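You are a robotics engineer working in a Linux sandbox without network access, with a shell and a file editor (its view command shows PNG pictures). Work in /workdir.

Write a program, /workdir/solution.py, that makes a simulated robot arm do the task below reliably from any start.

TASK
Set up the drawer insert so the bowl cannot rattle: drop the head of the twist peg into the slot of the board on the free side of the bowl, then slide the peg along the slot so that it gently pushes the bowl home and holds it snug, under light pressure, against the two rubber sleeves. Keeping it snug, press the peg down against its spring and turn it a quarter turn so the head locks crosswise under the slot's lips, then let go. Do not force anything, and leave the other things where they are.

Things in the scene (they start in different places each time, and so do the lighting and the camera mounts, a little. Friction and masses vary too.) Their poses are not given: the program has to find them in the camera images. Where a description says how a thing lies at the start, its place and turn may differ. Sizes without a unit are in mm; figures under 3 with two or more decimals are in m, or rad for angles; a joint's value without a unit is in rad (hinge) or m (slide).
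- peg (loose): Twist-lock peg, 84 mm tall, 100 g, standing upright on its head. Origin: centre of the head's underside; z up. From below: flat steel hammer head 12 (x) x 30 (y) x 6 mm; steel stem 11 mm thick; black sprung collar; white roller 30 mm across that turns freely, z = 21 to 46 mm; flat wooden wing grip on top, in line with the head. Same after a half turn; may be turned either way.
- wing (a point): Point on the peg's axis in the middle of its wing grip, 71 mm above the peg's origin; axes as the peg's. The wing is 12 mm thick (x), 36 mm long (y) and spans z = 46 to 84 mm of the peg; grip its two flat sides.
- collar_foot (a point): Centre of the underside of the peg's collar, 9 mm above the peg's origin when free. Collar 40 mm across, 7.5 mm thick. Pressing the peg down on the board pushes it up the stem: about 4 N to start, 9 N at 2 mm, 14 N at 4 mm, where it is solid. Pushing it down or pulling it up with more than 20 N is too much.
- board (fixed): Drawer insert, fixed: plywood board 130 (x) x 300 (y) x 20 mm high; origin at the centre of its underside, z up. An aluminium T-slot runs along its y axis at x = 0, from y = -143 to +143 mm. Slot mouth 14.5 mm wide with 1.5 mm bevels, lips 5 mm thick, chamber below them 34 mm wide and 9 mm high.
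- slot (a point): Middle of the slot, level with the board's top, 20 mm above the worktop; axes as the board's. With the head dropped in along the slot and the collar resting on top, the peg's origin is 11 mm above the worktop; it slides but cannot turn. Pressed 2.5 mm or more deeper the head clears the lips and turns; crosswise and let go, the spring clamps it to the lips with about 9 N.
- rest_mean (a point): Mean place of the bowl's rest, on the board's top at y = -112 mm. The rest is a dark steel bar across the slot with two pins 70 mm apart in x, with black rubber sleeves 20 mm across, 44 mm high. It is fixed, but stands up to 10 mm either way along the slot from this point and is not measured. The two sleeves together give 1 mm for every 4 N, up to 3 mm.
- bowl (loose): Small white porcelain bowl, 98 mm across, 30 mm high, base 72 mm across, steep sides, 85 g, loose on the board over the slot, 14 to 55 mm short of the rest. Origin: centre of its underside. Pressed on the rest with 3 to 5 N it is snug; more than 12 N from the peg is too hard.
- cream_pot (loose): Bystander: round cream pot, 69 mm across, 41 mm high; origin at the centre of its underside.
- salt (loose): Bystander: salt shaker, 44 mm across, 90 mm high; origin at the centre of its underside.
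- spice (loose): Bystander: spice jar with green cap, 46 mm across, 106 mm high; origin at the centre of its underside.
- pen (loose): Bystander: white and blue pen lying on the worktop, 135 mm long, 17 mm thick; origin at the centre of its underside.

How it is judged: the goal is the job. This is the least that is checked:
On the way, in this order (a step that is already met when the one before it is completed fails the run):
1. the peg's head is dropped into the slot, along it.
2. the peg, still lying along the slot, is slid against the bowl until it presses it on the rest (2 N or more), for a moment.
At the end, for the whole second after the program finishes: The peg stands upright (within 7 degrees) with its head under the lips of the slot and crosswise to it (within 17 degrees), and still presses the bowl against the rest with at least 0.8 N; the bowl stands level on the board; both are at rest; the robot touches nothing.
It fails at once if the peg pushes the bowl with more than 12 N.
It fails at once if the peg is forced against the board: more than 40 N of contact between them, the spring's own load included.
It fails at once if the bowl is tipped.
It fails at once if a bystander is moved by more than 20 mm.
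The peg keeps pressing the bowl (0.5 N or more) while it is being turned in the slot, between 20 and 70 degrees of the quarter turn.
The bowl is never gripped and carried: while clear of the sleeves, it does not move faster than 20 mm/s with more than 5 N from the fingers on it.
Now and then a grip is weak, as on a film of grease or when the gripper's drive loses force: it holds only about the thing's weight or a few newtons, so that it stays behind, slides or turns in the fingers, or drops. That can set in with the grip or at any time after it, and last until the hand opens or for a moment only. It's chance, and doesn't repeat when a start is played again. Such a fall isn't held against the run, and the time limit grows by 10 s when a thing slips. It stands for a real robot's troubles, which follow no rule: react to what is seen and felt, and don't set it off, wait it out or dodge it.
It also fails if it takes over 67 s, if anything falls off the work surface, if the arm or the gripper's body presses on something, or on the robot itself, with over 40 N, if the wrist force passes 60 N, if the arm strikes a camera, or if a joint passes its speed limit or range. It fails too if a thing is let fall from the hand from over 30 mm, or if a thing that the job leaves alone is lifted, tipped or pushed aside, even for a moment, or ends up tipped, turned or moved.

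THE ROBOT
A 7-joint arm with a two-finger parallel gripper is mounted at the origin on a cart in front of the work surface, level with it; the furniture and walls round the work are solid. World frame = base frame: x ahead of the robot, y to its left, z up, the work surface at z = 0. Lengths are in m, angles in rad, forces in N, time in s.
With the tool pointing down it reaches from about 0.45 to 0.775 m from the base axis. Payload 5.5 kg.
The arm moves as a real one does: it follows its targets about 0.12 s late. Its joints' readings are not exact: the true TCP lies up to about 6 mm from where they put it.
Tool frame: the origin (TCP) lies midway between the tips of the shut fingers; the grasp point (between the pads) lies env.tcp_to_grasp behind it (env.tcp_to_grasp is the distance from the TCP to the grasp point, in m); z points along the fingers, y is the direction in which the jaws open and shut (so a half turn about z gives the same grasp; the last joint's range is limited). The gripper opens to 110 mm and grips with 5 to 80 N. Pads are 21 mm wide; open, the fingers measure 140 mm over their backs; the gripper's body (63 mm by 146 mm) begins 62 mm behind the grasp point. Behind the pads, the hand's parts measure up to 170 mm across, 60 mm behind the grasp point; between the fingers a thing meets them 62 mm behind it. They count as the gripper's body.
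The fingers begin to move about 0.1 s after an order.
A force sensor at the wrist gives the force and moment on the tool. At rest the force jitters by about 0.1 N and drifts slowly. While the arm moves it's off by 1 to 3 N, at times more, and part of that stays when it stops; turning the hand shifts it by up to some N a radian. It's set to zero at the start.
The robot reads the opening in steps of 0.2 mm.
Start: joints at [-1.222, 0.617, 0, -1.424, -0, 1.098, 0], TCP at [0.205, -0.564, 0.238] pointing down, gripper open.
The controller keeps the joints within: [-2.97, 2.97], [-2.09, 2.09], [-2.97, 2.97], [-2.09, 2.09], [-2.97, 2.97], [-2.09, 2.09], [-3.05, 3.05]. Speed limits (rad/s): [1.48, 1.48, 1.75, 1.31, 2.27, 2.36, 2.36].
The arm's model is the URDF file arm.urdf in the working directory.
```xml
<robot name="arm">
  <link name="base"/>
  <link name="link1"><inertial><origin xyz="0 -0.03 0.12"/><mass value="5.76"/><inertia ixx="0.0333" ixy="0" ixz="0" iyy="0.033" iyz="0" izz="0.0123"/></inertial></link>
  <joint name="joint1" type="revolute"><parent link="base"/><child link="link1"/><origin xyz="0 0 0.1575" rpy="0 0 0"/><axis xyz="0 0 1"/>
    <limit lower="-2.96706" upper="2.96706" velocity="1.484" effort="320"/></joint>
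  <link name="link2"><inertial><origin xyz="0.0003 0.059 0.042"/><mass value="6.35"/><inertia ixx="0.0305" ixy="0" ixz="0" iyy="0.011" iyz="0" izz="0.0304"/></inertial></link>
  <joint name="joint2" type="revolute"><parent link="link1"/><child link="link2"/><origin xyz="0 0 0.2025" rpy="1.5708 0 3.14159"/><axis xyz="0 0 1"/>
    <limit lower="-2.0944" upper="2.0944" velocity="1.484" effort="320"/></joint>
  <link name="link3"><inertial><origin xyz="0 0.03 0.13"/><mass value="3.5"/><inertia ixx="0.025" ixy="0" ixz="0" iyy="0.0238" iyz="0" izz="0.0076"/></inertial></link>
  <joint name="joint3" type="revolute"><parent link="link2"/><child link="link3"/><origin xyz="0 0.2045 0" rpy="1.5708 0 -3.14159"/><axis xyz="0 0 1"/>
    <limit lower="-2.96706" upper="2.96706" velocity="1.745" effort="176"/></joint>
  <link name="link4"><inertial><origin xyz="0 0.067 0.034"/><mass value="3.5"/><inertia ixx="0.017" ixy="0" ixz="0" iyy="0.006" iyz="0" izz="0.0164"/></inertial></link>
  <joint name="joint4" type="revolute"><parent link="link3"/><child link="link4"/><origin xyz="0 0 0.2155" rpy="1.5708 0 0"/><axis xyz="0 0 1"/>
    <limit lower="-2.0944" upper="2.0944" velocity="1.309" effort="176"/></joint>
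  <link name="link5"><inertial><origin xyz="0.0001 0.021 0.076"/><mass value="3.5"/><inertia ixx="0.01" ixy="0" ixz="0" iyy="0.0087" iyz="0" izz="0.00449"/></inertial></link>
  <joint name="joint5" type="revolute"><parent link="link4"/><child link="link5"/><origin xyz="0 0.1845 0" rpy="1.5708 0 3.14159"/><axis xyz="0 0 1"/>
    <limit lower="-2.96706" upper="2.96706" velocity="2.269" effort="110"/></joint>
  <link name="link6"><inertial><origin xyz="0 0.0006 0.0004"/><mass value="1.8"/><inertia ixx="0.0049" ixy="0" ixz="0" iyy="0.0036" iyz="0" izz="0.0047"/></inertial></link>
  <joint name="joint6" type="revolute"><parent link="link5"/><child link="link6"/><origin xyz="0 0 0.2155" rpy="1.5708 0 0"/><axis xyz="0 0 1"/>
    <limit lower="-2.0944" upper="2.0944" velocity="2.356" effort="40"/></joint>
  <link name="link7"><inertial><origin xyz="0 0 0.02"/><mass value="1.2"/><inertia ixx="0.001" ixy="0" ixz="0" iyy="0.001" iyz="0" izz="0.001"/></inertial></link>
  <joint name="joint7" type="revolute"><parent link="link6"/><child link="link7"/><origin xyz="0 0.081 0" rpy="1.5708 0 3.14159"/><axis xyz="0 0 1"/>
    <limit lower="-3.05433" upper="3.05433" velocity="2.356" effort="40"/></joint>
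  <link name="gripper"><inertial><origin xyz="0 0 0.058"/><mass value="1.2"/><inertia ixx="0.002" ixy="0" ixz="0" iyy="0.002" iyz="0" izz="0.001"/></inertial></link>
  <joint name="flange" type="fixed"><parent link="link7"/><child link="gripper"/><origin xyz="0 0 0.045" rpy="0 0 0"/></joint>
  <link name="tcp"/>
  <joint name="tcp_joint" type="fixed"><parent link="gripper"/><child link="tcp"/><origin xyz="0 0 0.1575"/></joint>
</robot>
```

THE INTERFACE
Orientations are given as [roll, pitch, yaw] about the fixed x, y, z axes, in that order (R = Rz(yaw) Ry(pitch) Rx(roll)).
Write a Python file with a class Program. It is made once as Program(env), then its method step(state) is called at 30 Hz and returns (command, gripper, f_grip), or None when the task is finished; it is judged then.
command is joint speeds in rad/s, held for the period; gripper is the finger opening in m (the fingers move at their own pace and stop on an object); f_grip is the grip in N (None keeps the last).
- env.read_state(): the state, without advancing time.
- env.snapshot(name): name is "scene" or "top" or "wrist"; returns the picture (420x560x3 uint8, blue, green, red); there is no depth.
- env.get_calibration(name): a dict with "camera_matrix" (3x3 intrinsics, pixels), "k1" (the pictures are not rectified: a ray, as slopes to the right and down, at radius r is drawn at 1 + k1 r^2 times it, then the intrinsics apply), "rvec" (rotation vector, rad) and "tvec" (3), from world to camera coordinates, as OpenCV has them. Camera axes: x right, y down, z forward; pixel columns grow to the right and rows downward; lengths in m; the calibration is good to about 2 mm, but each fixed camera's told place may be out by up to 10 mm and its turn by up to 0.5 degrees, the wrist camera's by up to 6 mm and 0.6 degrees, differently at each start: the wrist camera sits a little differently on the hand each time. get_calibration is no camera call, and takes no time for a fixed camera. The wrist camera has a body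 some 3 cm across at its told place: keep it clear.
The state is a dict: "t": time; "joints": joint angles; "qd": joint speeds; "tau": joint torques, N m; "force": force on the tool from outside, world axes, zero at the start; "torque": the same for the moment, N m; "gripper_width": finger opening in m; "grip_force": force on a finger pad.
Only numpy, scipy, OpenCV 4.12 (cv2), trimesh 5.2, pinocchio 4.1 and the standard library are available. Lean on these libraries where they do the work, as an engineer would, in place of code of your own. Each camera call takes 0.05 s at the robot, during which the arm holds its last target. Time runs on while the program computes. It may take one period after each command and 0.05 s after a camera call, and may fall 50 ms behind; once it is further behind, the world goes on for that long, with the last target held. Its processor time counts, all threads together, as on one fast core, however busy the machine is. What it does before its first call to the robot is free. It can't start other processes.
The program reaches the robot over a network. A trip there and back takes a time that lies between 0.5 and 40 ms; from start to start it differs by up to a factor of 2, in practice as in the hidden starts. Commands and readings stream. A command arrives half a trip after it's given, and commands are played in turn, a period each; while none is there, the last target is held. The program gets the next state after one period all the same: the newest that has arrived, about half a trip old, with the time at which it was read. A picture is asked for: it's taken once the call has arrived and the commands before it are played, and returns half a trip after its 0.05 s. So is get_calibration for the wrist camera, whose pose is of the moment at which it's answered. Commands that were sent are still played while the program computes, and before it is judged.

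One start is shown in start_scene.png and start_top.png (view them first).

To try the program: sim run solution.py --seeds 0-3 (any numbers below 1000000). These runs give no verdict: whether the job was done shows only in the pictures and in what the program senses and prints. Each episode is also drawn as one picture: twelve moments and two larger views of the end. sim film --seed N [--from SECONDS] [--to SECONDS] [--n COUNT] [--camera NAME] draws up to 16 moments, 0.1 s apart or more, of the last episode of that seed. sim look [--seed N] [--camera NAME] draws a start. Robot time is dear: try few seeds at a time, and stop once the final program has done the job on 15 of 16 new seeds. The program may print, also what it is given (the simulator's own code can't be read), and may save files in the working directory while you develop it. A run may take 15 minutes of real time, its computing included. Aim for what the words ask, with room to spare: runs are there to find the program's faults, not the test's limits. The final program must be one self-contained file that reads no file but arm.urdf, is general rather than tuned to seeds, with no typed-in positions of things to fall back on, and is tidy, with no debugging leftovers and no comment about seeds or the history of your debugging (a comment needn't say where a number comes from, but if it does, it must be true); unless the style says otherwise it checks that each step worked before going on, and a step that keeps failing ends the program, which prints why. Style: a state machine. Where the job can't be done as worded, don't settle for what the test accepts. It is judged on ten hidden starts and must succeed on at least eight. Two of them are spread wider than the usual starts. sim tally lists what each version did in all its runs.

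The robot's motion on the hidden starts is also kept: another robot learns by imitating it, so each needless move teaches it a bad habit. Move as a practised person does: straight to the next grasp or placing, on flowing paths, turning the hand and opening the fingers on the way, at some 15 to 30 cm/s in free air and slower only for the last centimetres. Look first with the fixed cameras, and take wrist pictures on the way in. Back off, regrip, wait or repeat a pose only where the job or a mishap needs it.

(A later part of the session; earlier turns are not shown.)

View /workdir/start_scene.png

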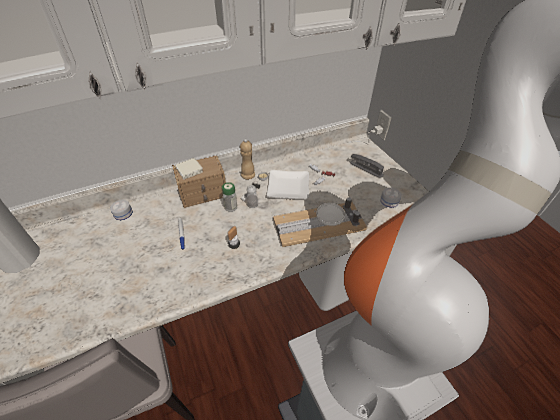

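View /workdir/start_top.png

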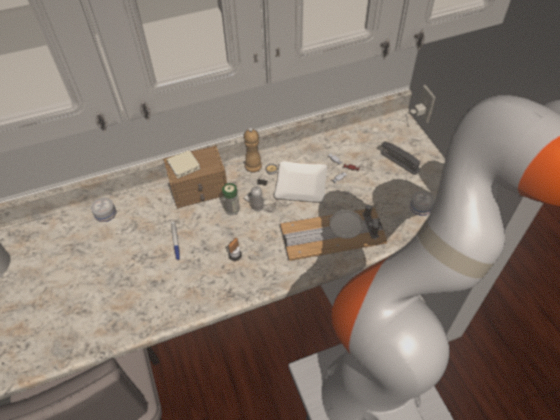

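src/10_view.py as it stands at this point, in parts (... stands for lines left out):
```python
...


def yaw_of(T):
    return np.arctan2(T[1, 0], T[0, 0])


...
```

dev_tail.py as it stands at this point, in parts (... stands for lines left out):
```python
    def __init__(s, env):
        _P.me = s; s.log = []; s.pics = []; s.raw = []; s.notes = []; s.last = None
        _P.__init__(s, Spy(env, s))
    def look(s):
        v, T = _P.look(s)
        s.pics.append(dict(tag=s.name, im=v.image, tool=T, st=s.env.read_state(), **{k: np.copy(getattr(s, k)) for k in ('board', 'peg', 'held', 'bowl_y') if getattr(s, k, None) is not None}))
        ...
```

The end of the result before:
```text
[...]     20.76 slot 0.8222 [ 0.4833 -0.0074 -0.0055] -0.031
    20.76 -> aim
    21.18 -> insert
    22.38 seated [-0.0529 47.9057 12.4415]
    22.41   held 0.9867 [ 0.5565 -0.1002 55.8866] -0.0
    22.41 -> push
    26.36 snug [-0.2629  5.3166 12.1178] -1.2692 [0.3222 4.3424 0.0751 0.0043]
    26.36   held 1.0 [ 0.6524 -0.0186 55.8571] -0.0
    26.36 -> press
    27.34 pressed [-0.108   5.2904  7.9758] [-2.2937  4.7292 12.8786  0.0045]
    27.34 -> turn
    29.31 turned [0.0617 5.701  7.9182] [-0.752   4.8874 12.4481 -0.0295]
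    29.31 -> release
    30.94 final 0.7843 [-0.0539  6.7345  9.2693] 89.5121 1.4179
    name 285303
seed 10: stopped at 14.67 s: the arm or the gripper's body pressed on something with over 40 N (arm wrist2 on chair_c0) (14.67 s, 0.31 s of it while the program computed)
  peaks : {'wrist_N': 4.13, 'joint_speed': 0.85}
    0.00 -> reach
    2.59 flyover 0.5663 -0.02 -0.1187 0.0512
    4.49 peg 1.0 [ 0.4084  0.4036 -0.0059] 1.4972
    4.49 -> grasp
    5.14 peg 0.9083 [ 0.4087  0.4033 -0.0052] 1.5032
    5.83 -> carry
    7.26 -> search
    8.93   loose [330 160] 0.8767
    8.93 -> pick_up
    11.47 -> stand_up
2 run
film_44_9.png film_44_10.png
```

```bash
cd /workdir; sim film --seed 9 --from 6 --to 19 --n 16 --camera top; sim film --seed 10 --from 9 --to 14.7 --n 12 --camera top; python pl.py 5 9
```

```text
picture: /workdir/pics/part_0_9.png
picture: /workdir/pics/part_1_10.png
```

View /workdir/pics/part_0_9.png

View /workdir/pics/film_44_10.png

View /workdir/pics/w9.png

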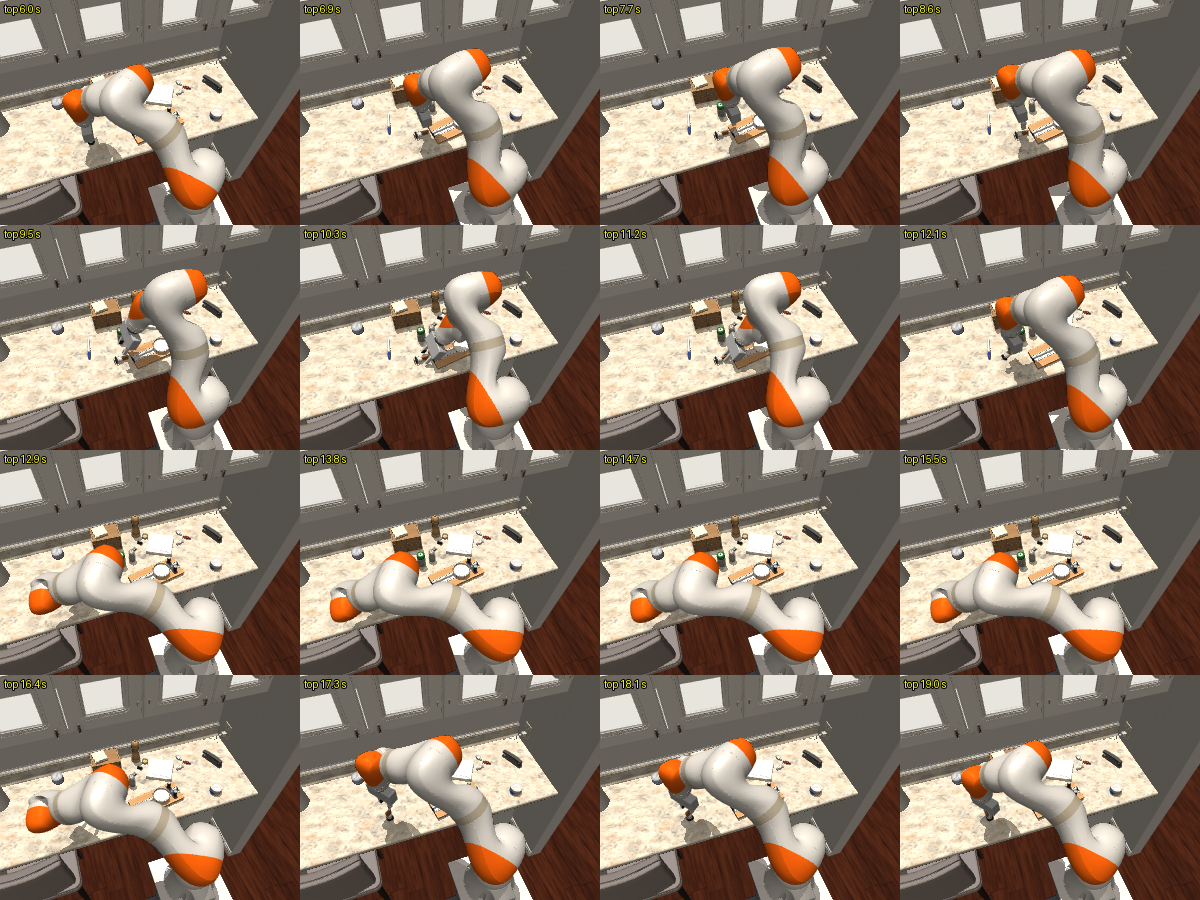

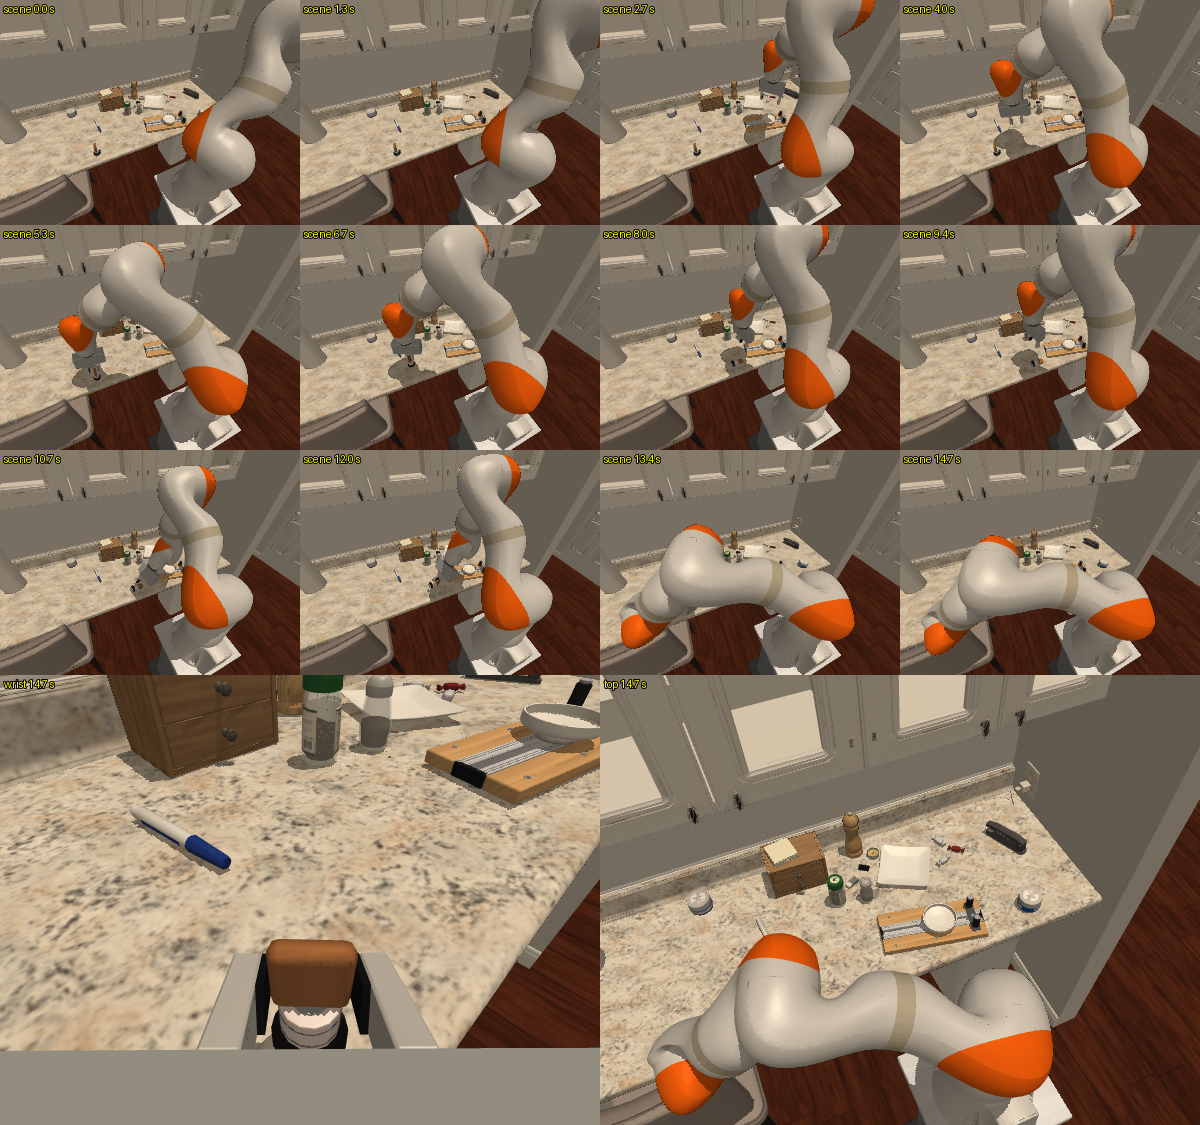

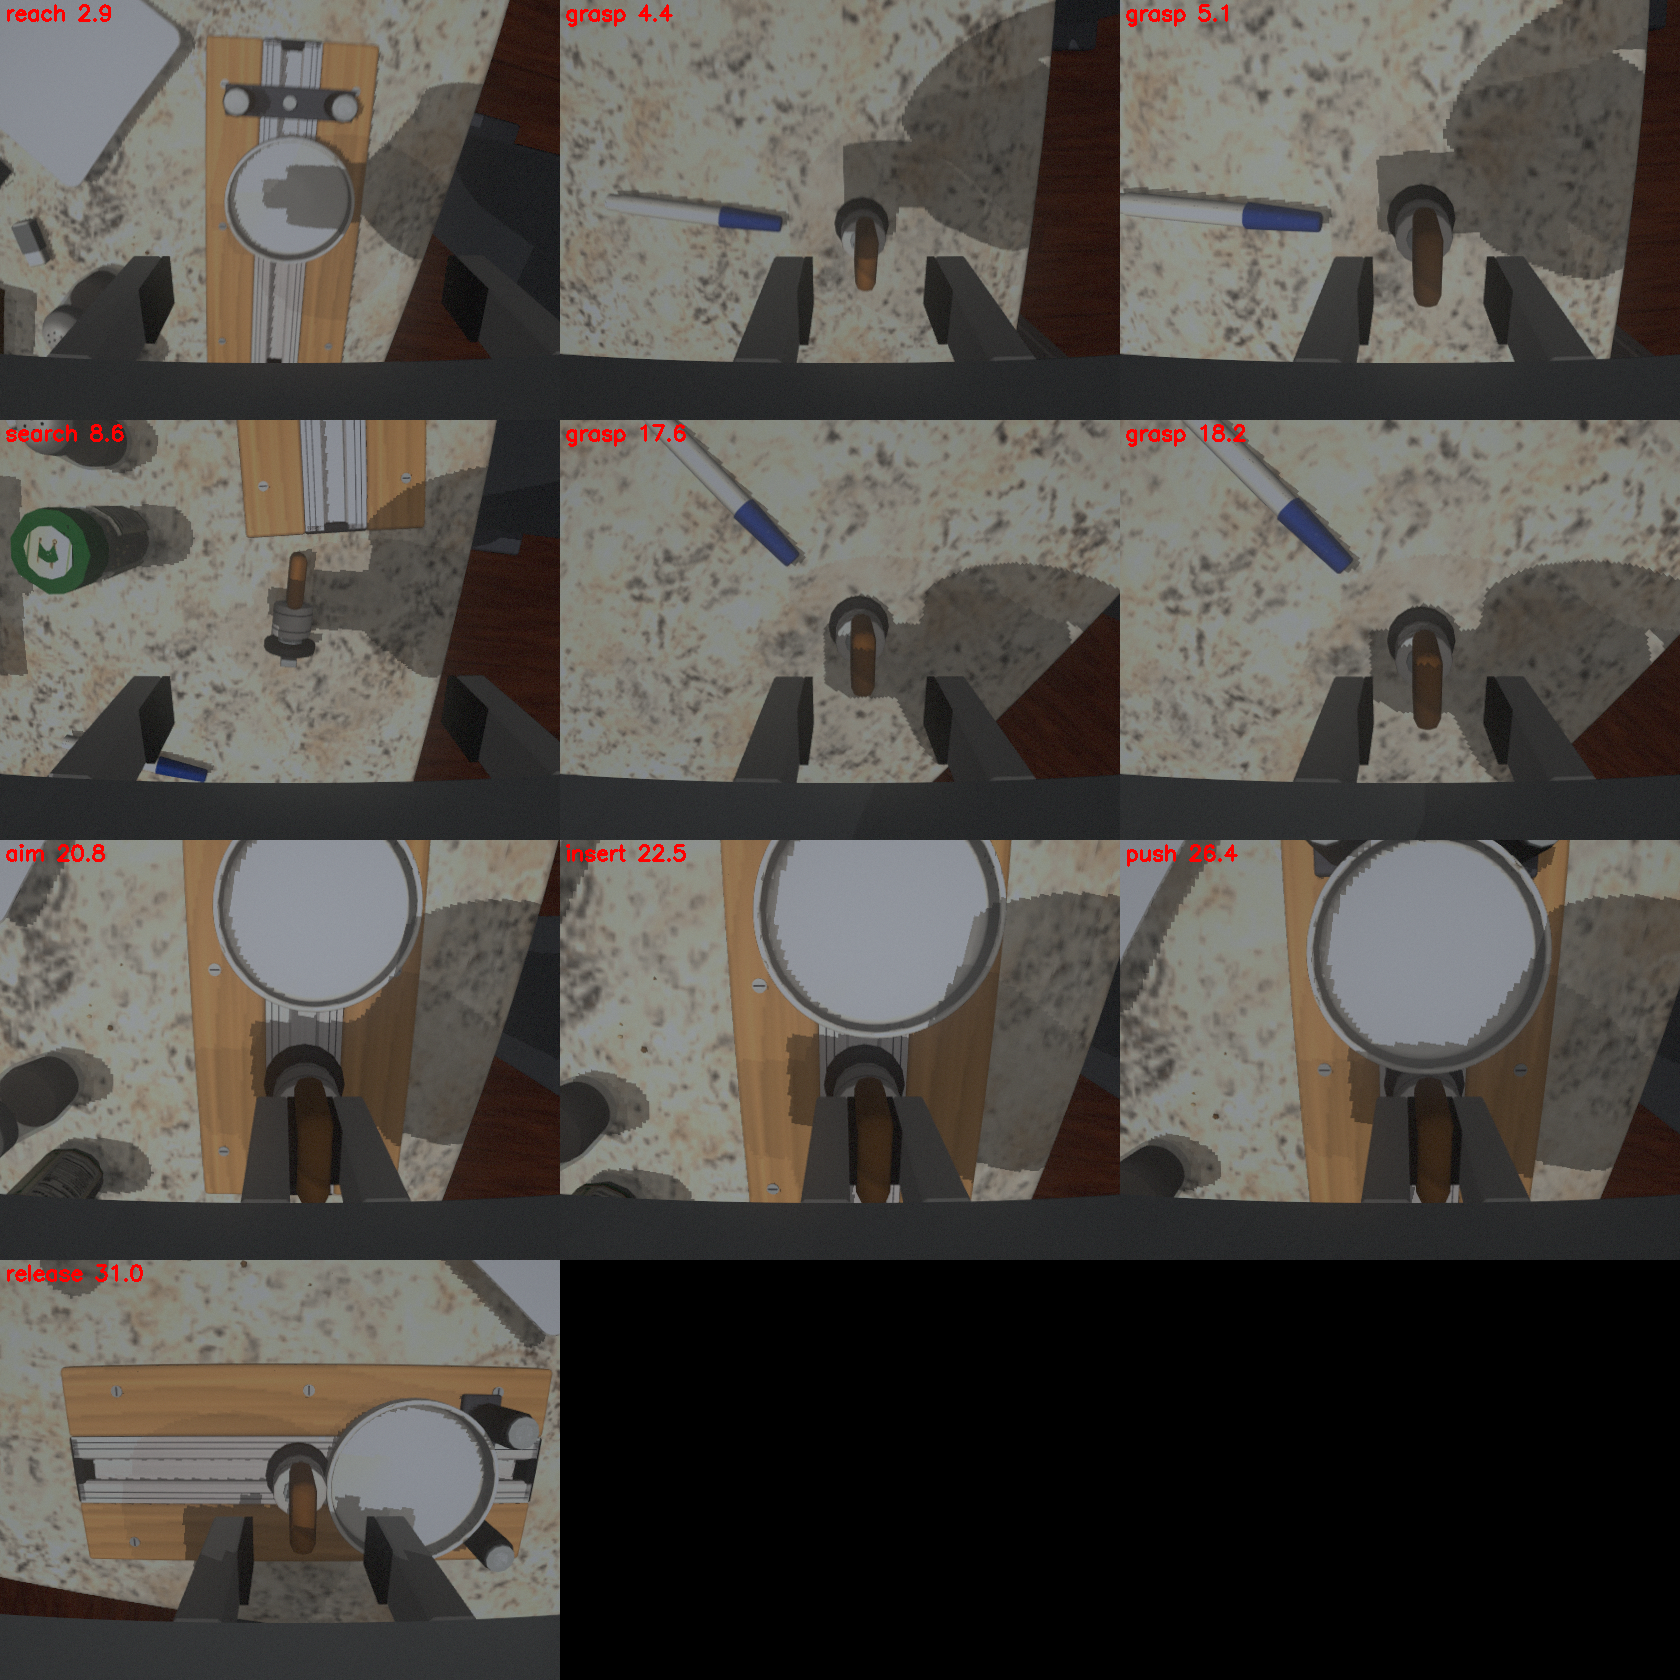

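```bash
cd /workdir; cat > src/00_head.py <<'E'
"""Drop the twist peg into the board's slot, push the bowl snug on its rest, and lock the peg.

The job:       survey > reach > grasp > carry > aim > insert > push > press > turn > release
After a slip:  regrip > resume, with the peg in the slot
After a drop:  search > grasp, by way of pick_up > stand_up if the peg has fallen over

The fixed cameras give rough poses. The wrist camera, calibrated on the finger pads, gives the fine
ones on the way in, and shows where the peg sits in the hand. Moves in contact are led by force.
Units are m, rad, N and s.
"""
from collections import Counter, deque, namedtuple

import cv2
import numpy as np
import pinocchio as pin
from numpy.linalg import inv, norm
from scipy.interpolate import BSpline, CubicHermiteSpline
from scipy.spatial import ConvexHull

cv2.setNumThreads(1)

# The things. In the board's frame the slot runs along y, with the rest at its -y end.
BOARD_HALF = np.array([0.065, 0.150])
BOARD_TOP = 0.020
TRACK_HALF = 0.0226      # half the width of the aluminium track
REST_Y = -0.112
REST_PLAY = 0.010
BOWL_TO_REST = np.sqrt(0.059 ** 2 - 0.035 ** 2)  # centre to centre, touching both sleeves
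PEG_TO_BOWL = 0.064      # centre to centre, touching
SEATED_Z = 0.011         # the peg's origin with the collar resting on the board
LOCKED_Z = 0.009         # ... and with the head clamped under the lips
WING_Z = 0.066           # middle of the wing, above the peg's origin
WING_THICKNESS = 0.012
PEG_WEIGHT = 1.0
CLAMP_FORCE = 9.0
SLEEVE_RATE = 4000.0     # N/m
SPRING_RATE = 2500.0

# How the job is done.
GRASP_Z = 0.055          # fingertips above the peg's origin
HOVER = 0.050            # above the grasp, with the fingertips clear of the wing
OPENING = 0.045
FULL_OPENING = 0.110
LIGHT_GRIP = 14.0        # for carrying: the peg gives way in the fingers if it meets something
FIRM_GRIP = 40.0         # for pushing, pressing and turning
CARRY_Z = 0.055
HIGH_CARRY_Z = 0.125     # over the shaker or the jar
ENTRY_Z = BOARD_TOP + 0.005
ENTRY_GAP = 0.015        # from roller to bowl as the head goes in
GLIDE = 0.0012           # the collar's clearance while sliding
PUSH_SPEED = 0.018
SNUG_FORCE = 4.5
SEATING_FORCE = 7.0      # frees a bowl that has caught on one sleeve
PRESS_FORCE = 12.8       # about 3.3 mm deep
MAX_VISITS = 5           # to one state, before the program gives up

# The arm.
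DT = 1 / 30
LAG_TICKS = 4
CRUISE = 0.28
TURN_RATE = 1.4
ACCELERATION = 0.7
FORCE_TIME = 0.25        # time constant of force-led moves
LEVER = 0.21             # wrist moment for each newton on the roller
JOINT_EASE = np.array([1, 1, 0.1, 1, 1, 1, 1])  # sparing the third joint keeps the elbow up

# Pictures.
CAMERA_TIME = 0.05
EDGE_NOISE = 0.7         # pixels
LOG_TABLE = np.log(np.arange(256, dtype=np.float32) + 12)
CELL = 0.003             # GRID covers the worktop within the arm's reach
GRID = np.dstack(np.meshgrid(0.30 + CELL * np.arange(160), -0.54 + CELL * np.arange(380), indexing="ij"))
GRID_NODES = cv2.resize(GRID, None, fx=0.25, fy=0.25)


E
cat > src/60_program.py <<'E'


# ---------------------------------------------------------------- the state machine

class Failure(Exception):
    """The job can't go on; the text says why."""


class Program:
    """Each state is a generator that yields once a period and returns the next state."""

    def __init__(self, env):
        self.env = env
        self.arm = Arm()
        self.state = None        # the robot's newest readings
        self.opening, self.grip = FULL_OPENING, LIGHT_GRIP
        self.wrenches = deque(maxlen=4)
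        self.tare = np.zeros(6)
        self.lens = self.mount = None  # the wrist camera's calibration, and its pose in the tool frame
        self.board = None        # pose
        self.peg = None          # pose, while it is not gripped
        self.held = HELD         # the peg's pose in the tool frame, while it is
        self.home = None         # where the peg first stood
        self.tall = None         # where tall things stand
        self.bowl_y = REST_Y + BOWL_TO_REST + 0.035
        self.rest_y, self.rest_doubt = REST_Y, REST_PLAY
        self.snug_y = None       # the peg's place along the slot with the bowl snug
        self.astray = False      # from losing the peg until it is gripped again
        self.name = self.trouble = ""
        self.machine = self.run()

    def step(self, state):
        self.state = state
        self.wrenches.append(np.r_[state["force"], state["torque"]])
        try:
            next(self.machine)
        except StopIteration:
            return None
        return self.arm.tick(), self.opening, self.grip

    def run(self):
        state, visits = self.survey, Counter()
        try:
            while state:
                self.name = state.__name__
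                visits[self.name] += 1
                if visits[self.name] > MAX_VISITS:
                    raise Failure(f"it keeps going wrong ({self.trouble})")
                state = yield from state()
            print("Done: the peg is locked with the bowl snug.")
        except Failure as failure:
            print(f"Gave up in {self.name}: {failure}.")

    def mishap(self, trouble, remedy):
        """Note what went wrong and hand on the state that deals with it."""
        self.trouble = trouble
        print(f"{self.state['t']:.1f} s, {self.name}: {trouble}; going on with {remedy.__name__}.")
        return remedy

    # ------------------------------------------------------------ sensing

    def look(self):
        """A wrist picture, and the tool's pose at the moment it was taken."""
        before = self.env.read_state()
        image = self.env.snapshot("wrist")
        after = self.env.read_state()
        joints = CubicHermiteSpline(*([s[key] for s in (before, after)] for key in ("t", "joints", "qd")))
        tool = self.arm.forward(joints(max(after["t"] - CAMERA_TIME, before["t"])))
        view = View(image, self.lens, tool @ self.mount)
        view.hide(tool, *hand_solids(after["gripper_width"]))
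        if self.astray:  # the wing may be over the board, where only its darkness sets it off
            view.brown = view.warm - 0.5 * view.light
        return view, tool

    def look_at_peg(self):
        """As look(), for measuring the peg, part of which the bowl may hide."""
        view, tool = self.look()
        view.hide(self.board, BOWL + (0, self.bowl_y, 0))
        return view, tool

    def felt(self, samples=2):
        """Force on the peg across the slot, along it and upwards, and the moment about its axis.

        The level forces come from the wrist's moments, which motion disturbs far less."""
        wrench = np.mean(list(self.wrenches)[-samples:], axis=0) - self.tare
        force, moment = wrench.reshape(2, 3) @ self.board[:3, :3]
        return np.array([-moment[1] / LEVER, moment[0] / LEVER, force[2], moment[2]])

    def grip_holds(self):
        on_wing = abs(self.state["gripper_width"] - WING_THICKNESS) < 0.0015
        return on_wing and self.state["grip_force"] > 0.6 * LIGHT_GRIP

    def hand_empty(self):
        return self.state["gripper_width"] < 0.6 * WING_THICKNESS

    def held_peg(self):
        """The gripped peg's pose now."""
        return self.arm.forward(self.state["joints"]) @ self.held

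    def on_board(self, peg):
        """The peg's origin in the board's frame."""
        return apply(inv(self.board), peg[:3, 3])

    def in_slot(self, peg):
        x, y, z = self.on_board(peg)
        return abs(x) < 0.004 and abs(y) < BOARD_HALF[1] and z < BOARD_TOP - 0.004

    def angle_to_slot(self, peg):
        """From -45 to 135 degrees."""
        return np.pi / 4 + wrap(yaw_of(peg) - yaw_of(self.board) - np.pi / 4, np.pi)

    # ------------------------------------------------------------ hand coordinates to aim for

    def holding_at(self, point, yaw):
        """Holding the peg upright with its origin at `point`."""
        x = np.r_[0, 0, 0, yaw, pitch_of(self.held)]
        x[:3] = point - apply(tool_pose(x), self.held[:3, 3])
        return x

    def slot_yaw(self):
        """The hand's yaw with the peg along the slot and the camera on the bowl's side."""
        return np.pi + wrap(yaw_of(self.board) - np.pi / 2)

    def over_entry(self, z):
        """Holding the peg at height z over the slot, a little short of the bowl."""
        return self.holding_at(apply(self.board, (0, self.bowl_y + PEG_TO_BOWL + ENTRY_GAP, z)), self.slot_yaw())

    def at_peg(self, above, near_yaw=None):
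        """`above` the grasp of the standing peg; of its two yaws, the one nearer to `near_yaw`."""
        if near_yaw is None:  # as near to the slot's yaw as the last joint's range allows
            near_yaw = bearing(self.peg[:2, 3]) + np.radians(114)
        yaw = near_yaw + wrap(yaw_of(self.peg) + np.pi / 2 - near_yaw, np.pi)
        return np.r_[apply(self.peg, (0, 0, GRASP_Z + above)), yaw, 0]

    # ------------------------------------------------------------ moves shared by the states

    def creep(self, x=0.0, y=0.0, z=0.0):
        """Add one period of motion at a velocity given in the board's axes."""
        self.arm.add(np.r_[self.board[:3, :3] @ (x, y, z), 0, 0][None] * DT)

    def finish(self, wait=0.0, early=0.0):
        """Play the planned motion up to `early` seconds before its end, then wait."""
        while len(self.arm.steps) > round(early / DT):
            yield
        for _ in range(round(wait / DT)):
            yield

    def approach(self):
        """Come down from above to hover over the standing peg."""
        self.opening = OPENING
        self.arm.go(self.at_peg(HOVER + 0.04), self.at_peg(HOVER), overlap=0.2)
        yield from self.finish(early=0.2)

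    def take(self):
        """Close on the wing of the standing peg; returns the state to go on with."""
        in_slot = self.in_slot(self.peg)
        self.opening, self.grip = 0.0, FIRM_GRIP if in_slot else LIGHT_GRIP
        self.held, self.astray = HELD, False
        self.tare = np.mean(self.wrenches, axis=0) - (0, 0, PEG_WEIGHT, 0, 0, 0)
        for _ in range(20):
            yield
            if self.grip_holds():
                return self.resume if in_slot else self.carry
        return self.mishap("the fingers have no hold on the wing", self.regrip)

    def lean_on_bowl(self, force):
        """Slide along the slot until the bowl pushes back with `force`; tells whether it came to that."""
        touch = self.rest_y + BOWL_TO_REST + PEG_TO_BOWL
        steady = 0
        for _ in range(round(15 / DT)):
            y = self.on_board(self.held_peg())[1]
            self.bowl_y = min(self.bowl_y, y - PEG_TO_BOWL)
            if y < touch - self.rest_doubt - 0.008 or not self.grip_holds():
                break
            side, pushing, up, _ = self.felt()
            speed = (force - pushing) / SLEEVE_RATE / FORCE_TIME
            if pushing < 1.2:
                speed = max(speed, min(PUSH_SPEED, (y - touch - self.rest_doubt) / 0.5))
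            self.creep(give_way(side), -speed, give_way(max(up, 0)))
            steady = steady + 1 if abs(force - pushing) < 0.3 else 0
            yield
            if steady == 4:
                return True
        return False

    def let_go(self):
        """Ease off the spring, if it is pressed, until the head meets the lips; then open the hand."""
        for _ in range(45):
            spring = self.felt(1)[2]
            if spring < CLAMP_FORCE - 1.5:
                break
            self.creep(z=max(0.0009, (spring - CLAMP_FORCE) / SPRING_RATE / 0.33))
            yield
        peg = self.held_peg()
        self.peg = pose(rot_z(yaw_of(peg)), peg[:3, 3])
        if self.in_slot(peg):
            self.peg[2, 3] = self.board[2, 3] + np.clip(self.on_board(peg)[2], LOCKED_Z, SEATED_Z)
        self.opening = OPENING
        for _ in range(30):
            yield
            if self.state["gripper_width"] > 0.7 * OPENING:
                return
        raise Failure("the hand does not open")

    # ------------------------------------------------------------ states: the job

    def survey(self):
        """Find the board and the peg with the fixed cameras, and calibrate the wrist camera."""
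        views = []
        for name in ("top", "scene"):
            calibration = self.env.get_calibration(name)
            views.append(View(self.env.snapshot(name), calibration, calibration_pose(calibration)))
        self.arm.start(self.state["joints"])
        self.lens = self.env.get_calibration("wrist")
        told = inv(self.arm.forward(self.state["joints"])) @ calibration_pose(self.lens)
        self.mount = calibrate_wrist(View(self.env.snapshot("wrist"), self.lens, told), self.state["gripper_width"])
        self.board = find_board(views)
        self.peg = None if self.board is None else find_peg(views, self.board)
        for name, found in (("finger pads", self.mount), ("board", self.board), ("peg", self.peg)):
            if found is None:
                yield
                return self.mishap(f"can't see the {name}", self.survey)
        self.home = self.peg[:2, 3].copy()
        self.tall = find_tall_things(views, self.board, self.peg)
        return self.reach

    def reach(self):
        """Swing over the board to the peg, measuring the bowl and its rest on the way."""
        start, hover = self.arm.target, self.at_peg(HOVER)
        # The hand starts beside a wall: it leaves sideways, and turns only once it is clear.
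        # It then keeps near the base and low, because cupboards hang over the back of the worktop.
        early, late = bearing(start) + np.array([0.38, 0.72]) * (bearing(hover) - bearing(start))
        self.arm.go(start + (0, 0.12, 0, 0, 0),
                    (0.53 * np.cos(early), 0.53 * np.sin(early), 0.20, start[3], 0),
                    (0.50 * np.cos(late), 0.50 * np.sin(late), 0.17, (start[3] + hover[3]) / 2, 0),
                    hover + (0, 0, 0.06, 0, 0), hover)
        middle = apply(self.board, (0, REST_Y + 0.04, 0.03))
        ahead = self.arm.target + np.cumsum(self.arm.steps, axis=0)
        seen = np.array([apply(inv(tool_pose(x) @ self.mount), middle) for x in ahead])
        best_view = np.argmin(norm(seen[:, :2] / seen[:, 2:] - (0, -0.15), axis=1))
        for _ in range(best_view + LAG_TICKS):
            yield
        view, _ = self.look()
        self.opening = OPENING
        board, share = measure_board(view, self.board, self.bowl_y, (24, 12, 5, 2))
        if share > 0.3:
            self.board = board
            self.peg[2, 3] = board[2, 3]
        bowl_y = measure_along_slot(view, self.board, bowl_edges, self.bowl_y, 0.035)
        if bowl_y is not None:
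            self.bowl_y = bowl_y
        yield
        rest_y = measure_along_slot(view, self.board, rest_edges, REST_Y, REST_PLAY + 0.002)
        if rest_y is not None and share > 0.3:
            self.rest_y, self.rest_doubt = rest_y, 0.0
        NOTE("flyover", share, self.bowl_y, rest_y or 9, "coarse yaw", yaw_of(self.peg))
        yield from self.finish(early=0.3)
        return self.grasp

    def grasp(self):
        """Home in on the wing with two wrist pictures, and grip it."""
        yaw, floor = self.arm.goal[3], self.peg[2, 3]
        for _ in range(2):  # a picture taken on the move may be blurred
            peg, share = measure_peg(self.look_at_peg()[0], self.peg, 0.022, (-24, -12, 0, 12, 24))
            NOTE("peg", share, peg[:3, 3], yaw_of(peg))
            if share > 0.55:
                break
            yield from self.finish(wait=0.15)
        else:
            return self.mishap("the peg is not under the hand", self.search)
        self.peg = pose(peg[:3, :3], (*peg[:2, 3], floor))
        self.arm.shift(self.at_peg(HOVER, yaw) - self.arm.goal, 0.45)
        self.arm.go(self.at_peg(0, yaw), speed=0.08, overlap=0.25)
        while self.arm.target[2] > floor + GRASP_Z + 0.03:
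            yield
        peg, share = measure_peg(self.look_at_peg()[0], self.peg, 0.005)
        NOTE("peg", share, peg[:3, 3], yaw_of(peg))
        if share > 0.55:
            self.peg = peg
            self.arm.shift(self.at_peg(0, yaw) - self.arm.goal, 0.3)
        yield from self.finish(early=0.1)
        return (yield from self.take())

    def carry(self):
        """Lift the peg and bring it over the slot."""
        here, entry = self.arm.goal, self.over_entry(ENTRY_Z)
        over = self.over_entry(HIGH_CARRY_Z if in_the_way(self.tall, here[:2], entry[:2], 0.045) else CARRY_Z)
        up = np.r_[here[:2], max(over[2], here[2] + 0.04), here[3:]]
        self.arm.go(0.3 * here + 0.7 * up, up, 0.9 * up + 0.1 * over, 0.2 * up + 0.8 * over,
                    over, 0.7 * over + 0.3 * entry, entry, slow_end=0.02, end_speed=0.04)
        while len(self.arm.steps) > 16:
            yield
            if self.hand_empty():
                return self.mishap("the peg has slipped out of the hand", self.search)
        return self.aim

    def aim(self):
        """Measure the peg in the hand, the slot and the bowl in one picture, and line the peg up."""
        view, tool = self.look()
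        held = measure_held(view, tool, self.held)
        if held is None:
            return self.mishap("the peg is not seen in the hand", self.search)
        moved, self.held = slipped(held, self.held, 0.004), held
        view.hide(tool @ held, COLLAR, ROLLER, WING)
        board, share = measure_board(view, self.board, self.bowl_y, (12, 5, 2))
        bowl_y = measure_along_slot(view, board, bowl_edges, self.bowl_y, 0.025)
        NOTE("slot", share, board[:3, 3], bowl_y or 9)
        if share < 0.4 or bowl_y is None:
            self.arm.brake()
            self.arm.go(self.over_entry(CARRY_Z + 0.02))
            yield from self.finish(wait=0.15)
            return self.mishap("the slot and the bowl are not made out", self.aim)
        moved |= abs(bowl_y - self.bowl_y) > 0.006
        self.board, self.bowl_y = board, bowl_y
        if moved:
            self.arm.brake(0.1)
            self.arm.go(self.over_entry(ENTRY_Z + 0.008), self.over_entry(ENTRY_Z), speed=0.1, overlap=0.1)
        else:
            self.arm.shift(self.over_entry(ENTRY_Z) - self.arm.goal, 0.35)
        yield from self.finish(early=0.2)
        return self.insert

    def insert(self):
        """Lower the head through the slot's mouth until the collar meets the board."""
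        for _ in range(9):
            self.creep(z=-0.012)
            yield
        self.tare = np.mean(self.wrenches, axis=0)
        while self.felt()[2] < 2.2:
            z = self.on_board(self.held_peg())[2]
            if self.hand_empty():
                return self.mishap("the peg has slipped out of the hand", self.search)
            if z < SEATED_Z - 0.004:
                return self.mishap("the collar is not felt on the board", self.regrip)
            self.creep(x=give_way(self.felt()[0]), z=-0.012 if z > SEATED_Z + 0.0035 else -0.005)
            yield
        # The touch tells the peg's height in the hand better than a picture does.
        error = SEATED_Z - self.on_board(self.held_peg())[2]
        NOTE("seated", self.on_board(self.held_peg()) * 1e3)
        self.arm.shift((0, 0, GLIDE, 0, 0), 0.2)
        yield
        view, tool = self.look_at_peg()
        if abs(error) < 0.003:
            held = measure_held(view, tool, nudge(self.held, (0, 0, error, 0, 0, 0)), height=0.0002)
            if slipped(held, HELD, 0.005) or not self.grip_holds():
                return self.mishap("the grip is not sound", self.regrip)
            self.held, self.grip = held, FIRM_GRIP
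            return self.push
        held = measure_held(view, tool, self.held)
        if held is not None and self.in_slot(tool @ held):
            self.held = held
            return self.mishap("the peg has slid in the fingers", self.regrip)
        self.arm.go(self.arm.goal + (0, 0, 0.012, 0, 0))
        yield from self.finish(wait=0.1)
        return self.mishap("the head has not gone into the slot", self.aim)

    def push(self):
        """Slide the peg along the slot until it presses the bowl on both sleeves."""
        snug = yield from self.lean_on_bowl(SNUG_FORCE)
        short = self.bowl_y > self.rest_y + self.rest_doubt + BOWL_TO_REST
        NOTE("snug", self.on_board(self.held_peg()) * 1e3, (self.bowl_y - self.rest_y - BOWL_TO_REST) * 1e3, self.felt(4))
        if snug and (short or abs(self.felt(4)[0]) > 0.8):
            snug = (yield from self.lean_on_bowl(SEATING_FORCE)) and (yield from self.lean_on_bowl(SNUG_FORCE))
            NOTE("seated bowl", self.on_board(self.held_peg()) * 1e3, self.felt(4))
        if not snug:
            return self.mishap("the peg does not get the bowl snug", self.regrip)
        if slipped(measure_held(*self.look_at_peg(), self.held, height=0.0002), self.held, 0.0008):
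            return self.mishap("the peg has moved in the fingers", self.regrip)
        self.snug_y = self.on_board(self.held_peg())[1]
        return self.press

    def press(self):
        """Press the peg down against its spring, at its snug place, until the head is below the lips."""
        lowest, steady = self.on_board(self.held_peg())[2] - GLIDE - 0.0047, 0
        for _ in range(round(4 / DT)):
            x, y, z = self.on_board(self.held_peg())
            if z < lowest or not self.grip_holds():
                break
            lack, off = PRESS_FORCE - self.felt()[2], np.array([x, y - self.snug_y])
            self.creep(*(-4 * beyond(off, 0.0002)), -min(0.006, lack / SPRING_RATE / FORCE_TIME))
            steady = steady + 1 if abs(lack) < 0.5 and norm(off) < 0.0005 else 0
            yield
            if steady == 2:
                NOTE("pressed", self.on_board(self.held_peg()) * 1e3, self.felt())
                return self.turn
        return self.mishap("the spring is not pressed home", self.regrip)

    def turn(self):
        """Turn the peg about its own axis until it is crosswise, keeping the bowl snug."""
        point, yaw = apply(tool_pose(self.arm.goal), self.held[:3, 3]), self.arm.goal[3]
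        angle = wrap(self.slot_yaw() + np.pi / 2 - yaw - np.pi / 4, np.pi) + np.pi / 4
        shares = np.r_[0, np.cumsum(ease(15 + 25 * abs(angle)))]
        self.arm.add(np.diff([self.holding_at(point, yaw + a) for a in angle * shares], axis=0))
        for _ in range(len(shares) + LAG_TICKS):
            side, pushing, up, twist = self.felt(3)
            if up < PRESS_FORCE - 5 or not self.grip_holds():
                return self.mishap("the grip has given way", self.regrip)
            if abs(twist) > 0.25:
                return self.mishap("the head has jammed", self.regrip)
            self.creep(x=give_way(side), y=give_way(pushing - SNUG_FORCE, 0.4))
            yield
        self.snug_y = self.on_board(self.held_peg())[1]
        NOTE("turned", self.on_board(self.held_peg()) * 1e3, self.felt())
        return self.release

    def release(self):
        """Let go, lift the hand away, and see that the peg stands locked where the bowl was snug."""
        yield from self.let_go()
        self.arm.go(self.arm.goal + (0, 0, HOVER, 0, 0), speed=0.15)
        yield from self.finish()
        peg, share = measure_peg(self.look_at_peg()[0], self.peg, 0.004, (-15, 0, 15))
        NOTE("final", share, self.on_board(peg) * 1e3, np.degrees(self.angle_to_slot(peg)), (self.on_board(peg)[1] - self.snug_y) * 1e3)
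        if share < 0.5:
            return self.mishap("the peg is not seen in its place", self.search)
        if abs(self.angle_to_slot(peg) - np.pi / 2) > np.radians(8) or self.on_board(peg)[1] > self.snug_y + 0.0016:
            self.peg = peg
            return self.mishap("the peg has not stayed locked in its place", self.grasp)
        return None

    # ------------------------------------------------------------ states: after a mishap

    def regrip(self):
        """Let the peg stand, and take it afresh."""
        self.arm.brake(0.07)
        yield from self.let_go()
        yield from self.finish(wait=0.2)
        peg, share = measure_peg(self.look_at_peg()[0], self.peg, 0.012, (-12, 0, 12))
        NOTE("regrip", share, self.on_board(peg) * 1e3, np.degrees(self.angle_to_slot(peg)))
        if share < 0.55:
            return self.mishap("the peg is not between the fingers", self.search)
        self.peg = peg
        self.arm.go(self.at_peg(0, self.arm.goal[3]), speed=0.05)
        yield from self.finish(wait=0.2)
        return (yield from self.take())

    def resume(self):
        """Go on from a fresh grip on the peg as it stands in the slot."""
        clamped = self.snug_y is not None and abs(self.angle_to_slot(self.peg)) > np.radians(4.5)
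        view, tool = self.look_at_peg()
        error = (LOCKED_Z if clamped else SEATED_Z) - self.on_board(tool @ HELD)[2]
        held = measure_held(view, tool, nudge(HELD, (0, 0, error, 0, 0, 0)), height=0.0003)
        if slipped(held, HELD, 0.005):
            return self.mishap("the peg sits badly in the fingers", self.regrip)
        self.held = held
        if clamped:
            return self.press
        place = apply(self.board, (0, self.on_board(tool @ held)[1], SEATED_Z + GLIDE))
        yaw = self.arm.goal[3]
        self.arm.go(self.holding_at(place, yaw + wrap(self.slot_yaw() - yaw, np.pi)))
        yield from self.finish()
        return self.push

    def search(self):
        """Look for the peg from above: where it was lost, then where it first stood."""
        lost = self.arm.forward(self.state["joints"])[:2, 3]
        self.arm.brake()
        self.opening, self.astray = OPENING, True
        yield from self.finish(wait=0.2)
        for place in (lost, self.home):
            here = self.arm.goal
            self.arm.go((*here[:2], 0.16, here[3], 0), (*place, 0.16, here[3], 0))
            yield from self.finish(early=0.2)
            self.opening = FULL_OPENING
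            yield from self.finish(wait=0.3)
            peg = find_loose_peg(self.look_at_peg()[0], self.board, np.r_[place, 0])
            if peg is not None:
                self.peg = peg
                if is_lying(peg):
                    return self.pick_up
                yield from self.approach()
                return self.grasp
        raise Failure("the peg is lost from sight")

    def pick_up(self):
        """Grip the lying peg by its wing, with the hand leaning over the wing's end."""
        wing = apply(self.peg, (0, 0, 0.062))
        floor = self.board[2, 3] + BOARD_TOP * over_board(self.board, wing[:2])
        yaw = bearing(wing) + np.pi + wrap(bearing(self.peg[:2, 2]) - bearing(wing))
        grips = [np.r_[wing[:2], max(wing[2] - 0.003, floor + 0.011), yaw, -lean] for lean in np.radians([38, 30, 22])]
        grip = next(filter(self.arm.reaches, grips), None)
        if grip is None:
            raise Failure("the peg has fallen over, and lies where the hand can't stand it up")
        self.opening = 0.060
        self.arm.go(grip + (0, 0, 0.12, 0, 0), grip + (0, 0, 0.06, 0, 0), grip, slow_end=0.03)
        yield from self.finish(wait=0.1)
        self.opening, self.grip = 0.0, FIRM_GRIP
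        yield from self.finish(wait=0.5)
        if self.hand_empty():
            return self.mishap("the fingers have missed the wing", self.search)
        self.held = inv(self.arm.forward(self.state["joints"])) @ self.peg
        self.held[1, 3] = 0
        return self.stand_up

    def stand_up(self):
        """Swing the peg upright and set it down where it first stood, leaning along the worktop."""
        foot = np.r_[self.home, self.board[2, 3]]
        poses = [self.holding_at(foot + (0, 0, 0.008), yaw) for yaw in np.radians([80, 280, 265])]
        clear = [x for x in poses if not in_the_way(self.tall, self.home, apply(tool_pose(x), (0, 0, -0.2))[:2], 0.1)]
        down = next(filter(self.arm.reaches, clear), None)
        if down is None:
            self.opening = 0.060
            yield from self.finish(wait=0.3)
            raise Failure("there is no room to stand the fallen peg up")
        here = self.arm.goal
        self.arm.go(here + (0, 0, 0.08, 0, 0), (here + down) / 2 + (0, 0, 0.10, 0, 0), down + (0, 0, 0.06, 0, 0), down,
                    slow_end=0.02)
        yield from self.finish(wait=0.2)
        if self.hand_empty():
            return self.mishap("the peg has slipped out of the hand", self.search)
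        self.tare, self.grip = self.wrenches[-1], LIGHT_GRIP
        while self.felt()[2] < 2.0 and self.arm.target[2] > down[2] - 0.014:
            self.creep(z=-0.005)
            yield
        self.peg = pose(rot_z(yaw_of(self.held_peg())), foot)
        self.opening = 0.065
        yield from self.finish(wait=0.35)
        self.arm.go(self.arm.goal + (0, 0, 0.07, 0, 0))
        self.arm.go((*self.home, 0.15, down[3], 0), overlap=0.2)
        yield from self.finish(early=0.2)
        yield from self.approach()
        return self.grasp
E
python - <<'E'
def sub(f,*pairs):
    s=open(f).read()
    for a,b in pairs:
        assert a in s,(f,a); s=s.replace(a,b)
    open(f,'w').write(s)
sub('src/10_view.py',("def ring(","def bearing(point):\n    return np.arctan2(point[1], point[0])\n\n\ndef ring("),("np.arctan2(T[1, 0], T[0, 0])","np.arctan2(T[1, 0], T[0, 0])"))
sub('src/20_coarse.py',("def in_the_way(cells, a, b):","def in_the_way(cells, a, b, clearance):"),("np.abs(aside) < 0.045","np.abs(aside) < clearance"),("Whether tall things stand close to the straight line from a to b","Whether tall things stand within `clearance` of the straight line from a to b"))
sub('src/40_models.py',("turns=(0,), height=0.002)","turns=(0,))"),("(0.02, 0.02, height, 0, 0, 0.3)","(0.02, 0.02, 0.001, 0, 0, 0.3)"),("if share < 0.8:","if share < 0.75:"),
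 ("    return level @ attitude, share\n","    in_view = sum(len(edge.samples) for edge in model(view, level))\n    return level @ attitude, share * min(1, in_view / 50)\n"),("best[1] > 0.55","best[1] > 0.58"))
sub('src/50_arm.py',('''    def creep(self, velocity):
        """Add one period of motion at `velocity`."""
        self.add(np.r_[velocity, 0, 0][None] * DT)

''',''),("def give_way(","def beyond(value, limit):\n    return value - np.clip(value, -limit, limit)\n\n\ndef give_way("),("(force - np.clip(force, -free, free)) * 0.001","0.001 * beyond(force, free)"),("np.arctan2(x[1], x[0])","bearing(x)"),("< 2.7","< 2.75"))
E
sed -i 's/^    def look(s):/    def look(s):/' dev_tail.py
./inj.sh 13-17 "{13:('carry',0.0,None,0.0123),14:('carry',1.35,0.06,0.0125),15:('carry',0.6,0.25,0.0135),16:('press',0.4,None,0.0123),17:('carry',1.75,0.25,0.0135)}" | grep -v "along"
```

```text
seed 13: ran (26.88 s, 1.08 s of it while the program computed)
  peaks : {'wrist_N': 12.28, 'joint_speed': 0.68}
    0.00 -> reach
    2.76 flyover 0.5183 -0.0194 -0.1042 coarse yaw 0.2094
    3.89 peg 1.0 [ 0.4863  0.2285 -0.0052] 0.0735
    3.89 -> grasp
    4.54 peg 1.0 [ 0.4861  0.2283 -0.0048] 0.0691
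    5.22 -> carry
    6.72   held 0.2579 [ 0.3924 -0.2262 55.1634] 0.0
    6.7 s, aim: the peg is not seen in the hand; going on with search.
    6.72 -> search
    8.45   loose [509 169] 0.34
    8.45   loose [226   0] 0.34
    8.45   loose [375   0] 0.34
    8.45   loose [379  28] 0.34
    8.45   loose [218  27] 0.3542
    8.45   loose [223 126] 0.3542
    10.82   loose [307 207] 1.0
    11.57 peg 1.0 [ 0.4862  0.2282 -0.0055] 0.0666
    11.57 -> grasp
    12.23 peg 1.0 [ 0.4864  0.2282 -0.0043] 0.0645
    12.92 -> carry
    14.42   held 0.974 [ 0.0956  0.0391 55.3495] 0.0
    14.42 slot 0.8276 [ 0.5008 -0.0586 -0.0054] -0.0201
    14.42 -> aim
    14.80 -> insert
    16.13 seated [-0.0413 58.9244 11.8809]
    16.17   held 0.9737 [ 0.436  -0.0792 56.2018] 0.0
    16.17 -> push
    21.02 snug [-0.1654  5.2581 12.128 ] -2.0337 [-0.0529  4.3186  0.2253  0.0022]
    21.02   held 0.975 [ 0.4709 -0.0018 56.1998] -0.0
    21.02 -> press
    22.00 pressed [-0.0239  5.2261  7.9608] [-2.3227  3.9442 12.8132  0.0169]
    22.00 -> turn
    23.97 turned [0.148  5.4748 7.898 ] [-0.7723  5.0632 12.3065 -0.0245]
    23.97 -> release
    25.53 final 0.7426 [-0.0212  6.686   8.7998] 89.8508 1.2112
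    Done: the peg is locked with the bowl snug.
    name 542887
seed 14: ran (21.83 s, 0.33 s of it while the program computed)
  peaks : {'wrist_N': 13.13, 'joint_speed': 0.68}
    0.00 -> reach
    2.79 flyover 0.5728 -0.0282 -0.1105 coarse yaw 0.1047
    4.22 peg 0.9888 [ 0.4736  0.312  -0.005 ] -0.0028
    4.22 -> grasp
    4.88 peg 1.0 [ 0.4734  0.3116 -0.0045] -0.0063
    5.57 -> carry
    7.43   held 0.9778 [-0.7276  0.3728 77.9096] -0.1519
    7.43 slot 0.7835 [ 0.4924 -0.0729 -0.0054] -0.0288
    7.43 -> aim
    7.85 -> insert
    9.02 seated [ 0.041  50.2363 12.7926]
    9.05   held 0.9101 [-0.1005  0.1311 79.581 ] -0.1519
    9.1 s, insert: the grip is not sound; going on with regrip.
    9.05 -> regrip
    9.50 regrip 0.9754 [-0.8884 50.5806 12.1946] -0.2703
    10.68   held 0.9737 [ 0.3382 -0.0369 56.0941] -0.0
    10.68 -> resume
    10.97 -> push
    15.73 snug [-0.1049 -1.9375 12.1405] -2.9514 [-0.1128  4.2825  0.5481 -0.0073]
    15.73   held 0.975 [ 0.3589 -0.0233 56.0608] -0.0
    15.73 -> press
    16.78 pressed [ 0.1097 -1.9592  7.704 ] [-2.3096  5.0942 12.9756  0.0104]
    16.78 -> turn
    18.75 turned [ 0.1901 -1.6435  7.6659] [-0.8697  4.8733 12.5385 -0.0015]
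    18.75 -> release
    20.48 final 0.71 [ 0.1748 -0.3601  9.1571] 89.5738 1.2834
    Done: the peg is locked with the bowl snug.
    name 188047
seed 15: stopped at 10.49 s: the force at the wrist passed 60 N (10.49 s, 0.33 s of it while the program computed)
  peaks : {'wrist_N': 66.2, 'joint_speed': 0.84}
    0.00 -> reach
    3.33 flyover 0.5078 -0.0247 -0.1228 coarse yaw 1.309
    4.39 peg 0.4943 [ 0.4064  0.3764 -0.0096] 1.101
    4.39 -> grasp
    4.88 peg 0.9412 [ 0.4079  0.3732 -0.0073] 1.2043
    5.53 peg 0.9561 [ 0.4082  0.373  -0.0076] 1.2025
    6.21 -> carry
    7.2 s, carry: the peg has slipped out of the hand; going on with search.
    7.24 -> search
    8.88   loose [356 135] 0.7733
    8.88 -> pick_up
seed 16: ran (23.94 s, 0.18 s of it while the program computed)
  peaks : {'wrist_N': 12.67, 'joint_speed': 0.68}
    0.00 -> reach
    2.95 flyover 0.5208 -0.0229 -0.1229 coarse yaw 0.576
    3.88 peg 0.9222 [ 0.5058  0.2243 -0.0059] 0.3973
    3.88 -> grasp
    4.54 peg 0.9649 [ 0.5059  0.2239 -0.0053] 0.399
    5.22 -> carry
    6.53   held 0.9767 [-0.2066 -0.0654 54.9037] -0.0
    6.53 slot 0.8352 [ 0.4891  0.0009 -0.0057] -0.0244
    6.53 -> aim
    6.91 -> insert
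    8.24 seated [-0.0045 54.5856 11.888 ]
    8.28   held 0.9419 [ 0.0757 -0.1261 55.6772] -0.0
    8.28 -> push
    13.86 snug [  0.0152 -13.2864  12.2528] -1.8926 [0.0099 4.362  0.6628 0.0132]
    13.86   held 0.9167 [ 0.1098 -0.0593 55.5674] -0.0
    13.86 -> press
    14.4 s, press: the spring is not pressed home; going on with regrip.
    14.44 -> regrip
    14.84 regrip 0.8889 [ 0.0515 -4.9841 11.0842] -0.7294
    15.72   held 0.8714 [ 0.0762 -0.1374 54.8054] -0.0
    15.72 -> resume
    16.04 -> push
    17.94 snug [  0.0726 -13.2216  12.1992] -1.8926 [-0.0192  4.3593  0.0357  0.0025]
    17.94   held 0.9375 [ 0.0366 -0.0847 54.6832] 0.0
    17.94 -> press
    18.93 pressed [  0.0909 -13.2138   8.1214] [-2.7761  4.2271 12.8575  0.0092]
    18.93 -> turn
    20.89 turned [  0.1416 -13.1416   8.068 ] [-1.0129  4.7788 12.3088 -0.0224]
    20.89 -> release
    22.59 final 0.6931 [ -0.2431 -12.3868   9.0296] 89.4612 0.7547
    Done: the peg is locked with the bowl snug.
    name 227400
seed 17: ran (25.03 s, 0.3 s of it while the program computed)
  peaks : {'wrist_N': 13.33, 'joint_speed': 0.68}
    0.00 -> reach
    2.15 flyover 0.6064 -0.0397 -0.1139 coarse yaw -0.7854
    4.28 peg 0.9773 [ 0.44    0.3376 -0.0063] -0.6297
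    4.28 -> grasp
    4.93 peg 0.9655 [ 0.44    0.3376 -0.0058] -0.6323
    5.62 -> carry
    7.8 s, carry: the peg has slipped out of the hand; going on with search.
    7.82 -> search
    9.45   loose [311 321] 1.0
    10.39 peg 0.9796 [ 0.4545 -0.0328 -0.0052] 2.6844
    10.39 -> grasp
    11.04 peg 1.0 [ 0.4544 -0.0331 -0.0049] 2.6767
    11.72 -> carry
    12.93   held 1.0 [-0.2905 -0.0435 54.7467] 0.0
    12.93 slot 0.8235 [ 0.4581 -0.2176 -0.0055] -0.0404
    12.93 -> aim
    13.31 -> insert
    14.68 seated [-0.0628 38.6272 11.7236]
    14.71   held 0.9865 [-0.0031 -0.1124 55.4386] 0.0
    14.71 -> push
    19.00 snug [-0.2225 -5.1166 12.0546] -2.6809 [-0.4042  4.3549  0.6198  0.0095]
    19.00   held 0.9744 [-0.0624 -0.0523 55.4227] 0.0
    19.00 -> press
    20.05 pressed [-0.0633 -5.1179  7.7023] [-3.0001  5.2798 12.9327 -0.0054]
    20.05 -> turn
    22.02 turned [-0.0963 -4.957   7.6655] [-1.3024  4.7127 12.9774 -0.0116]
    22.02 -> release
    23.68 final 0.7723 [-0.5475 -4.1591  8.6336] 89.8058 0.7979
    Done: the peg is locked with the bowl snug.
    name 412461
5 run
film_49_13.png film_49_14.png film_49_15.png film_49_16.png film_49_17.png
```

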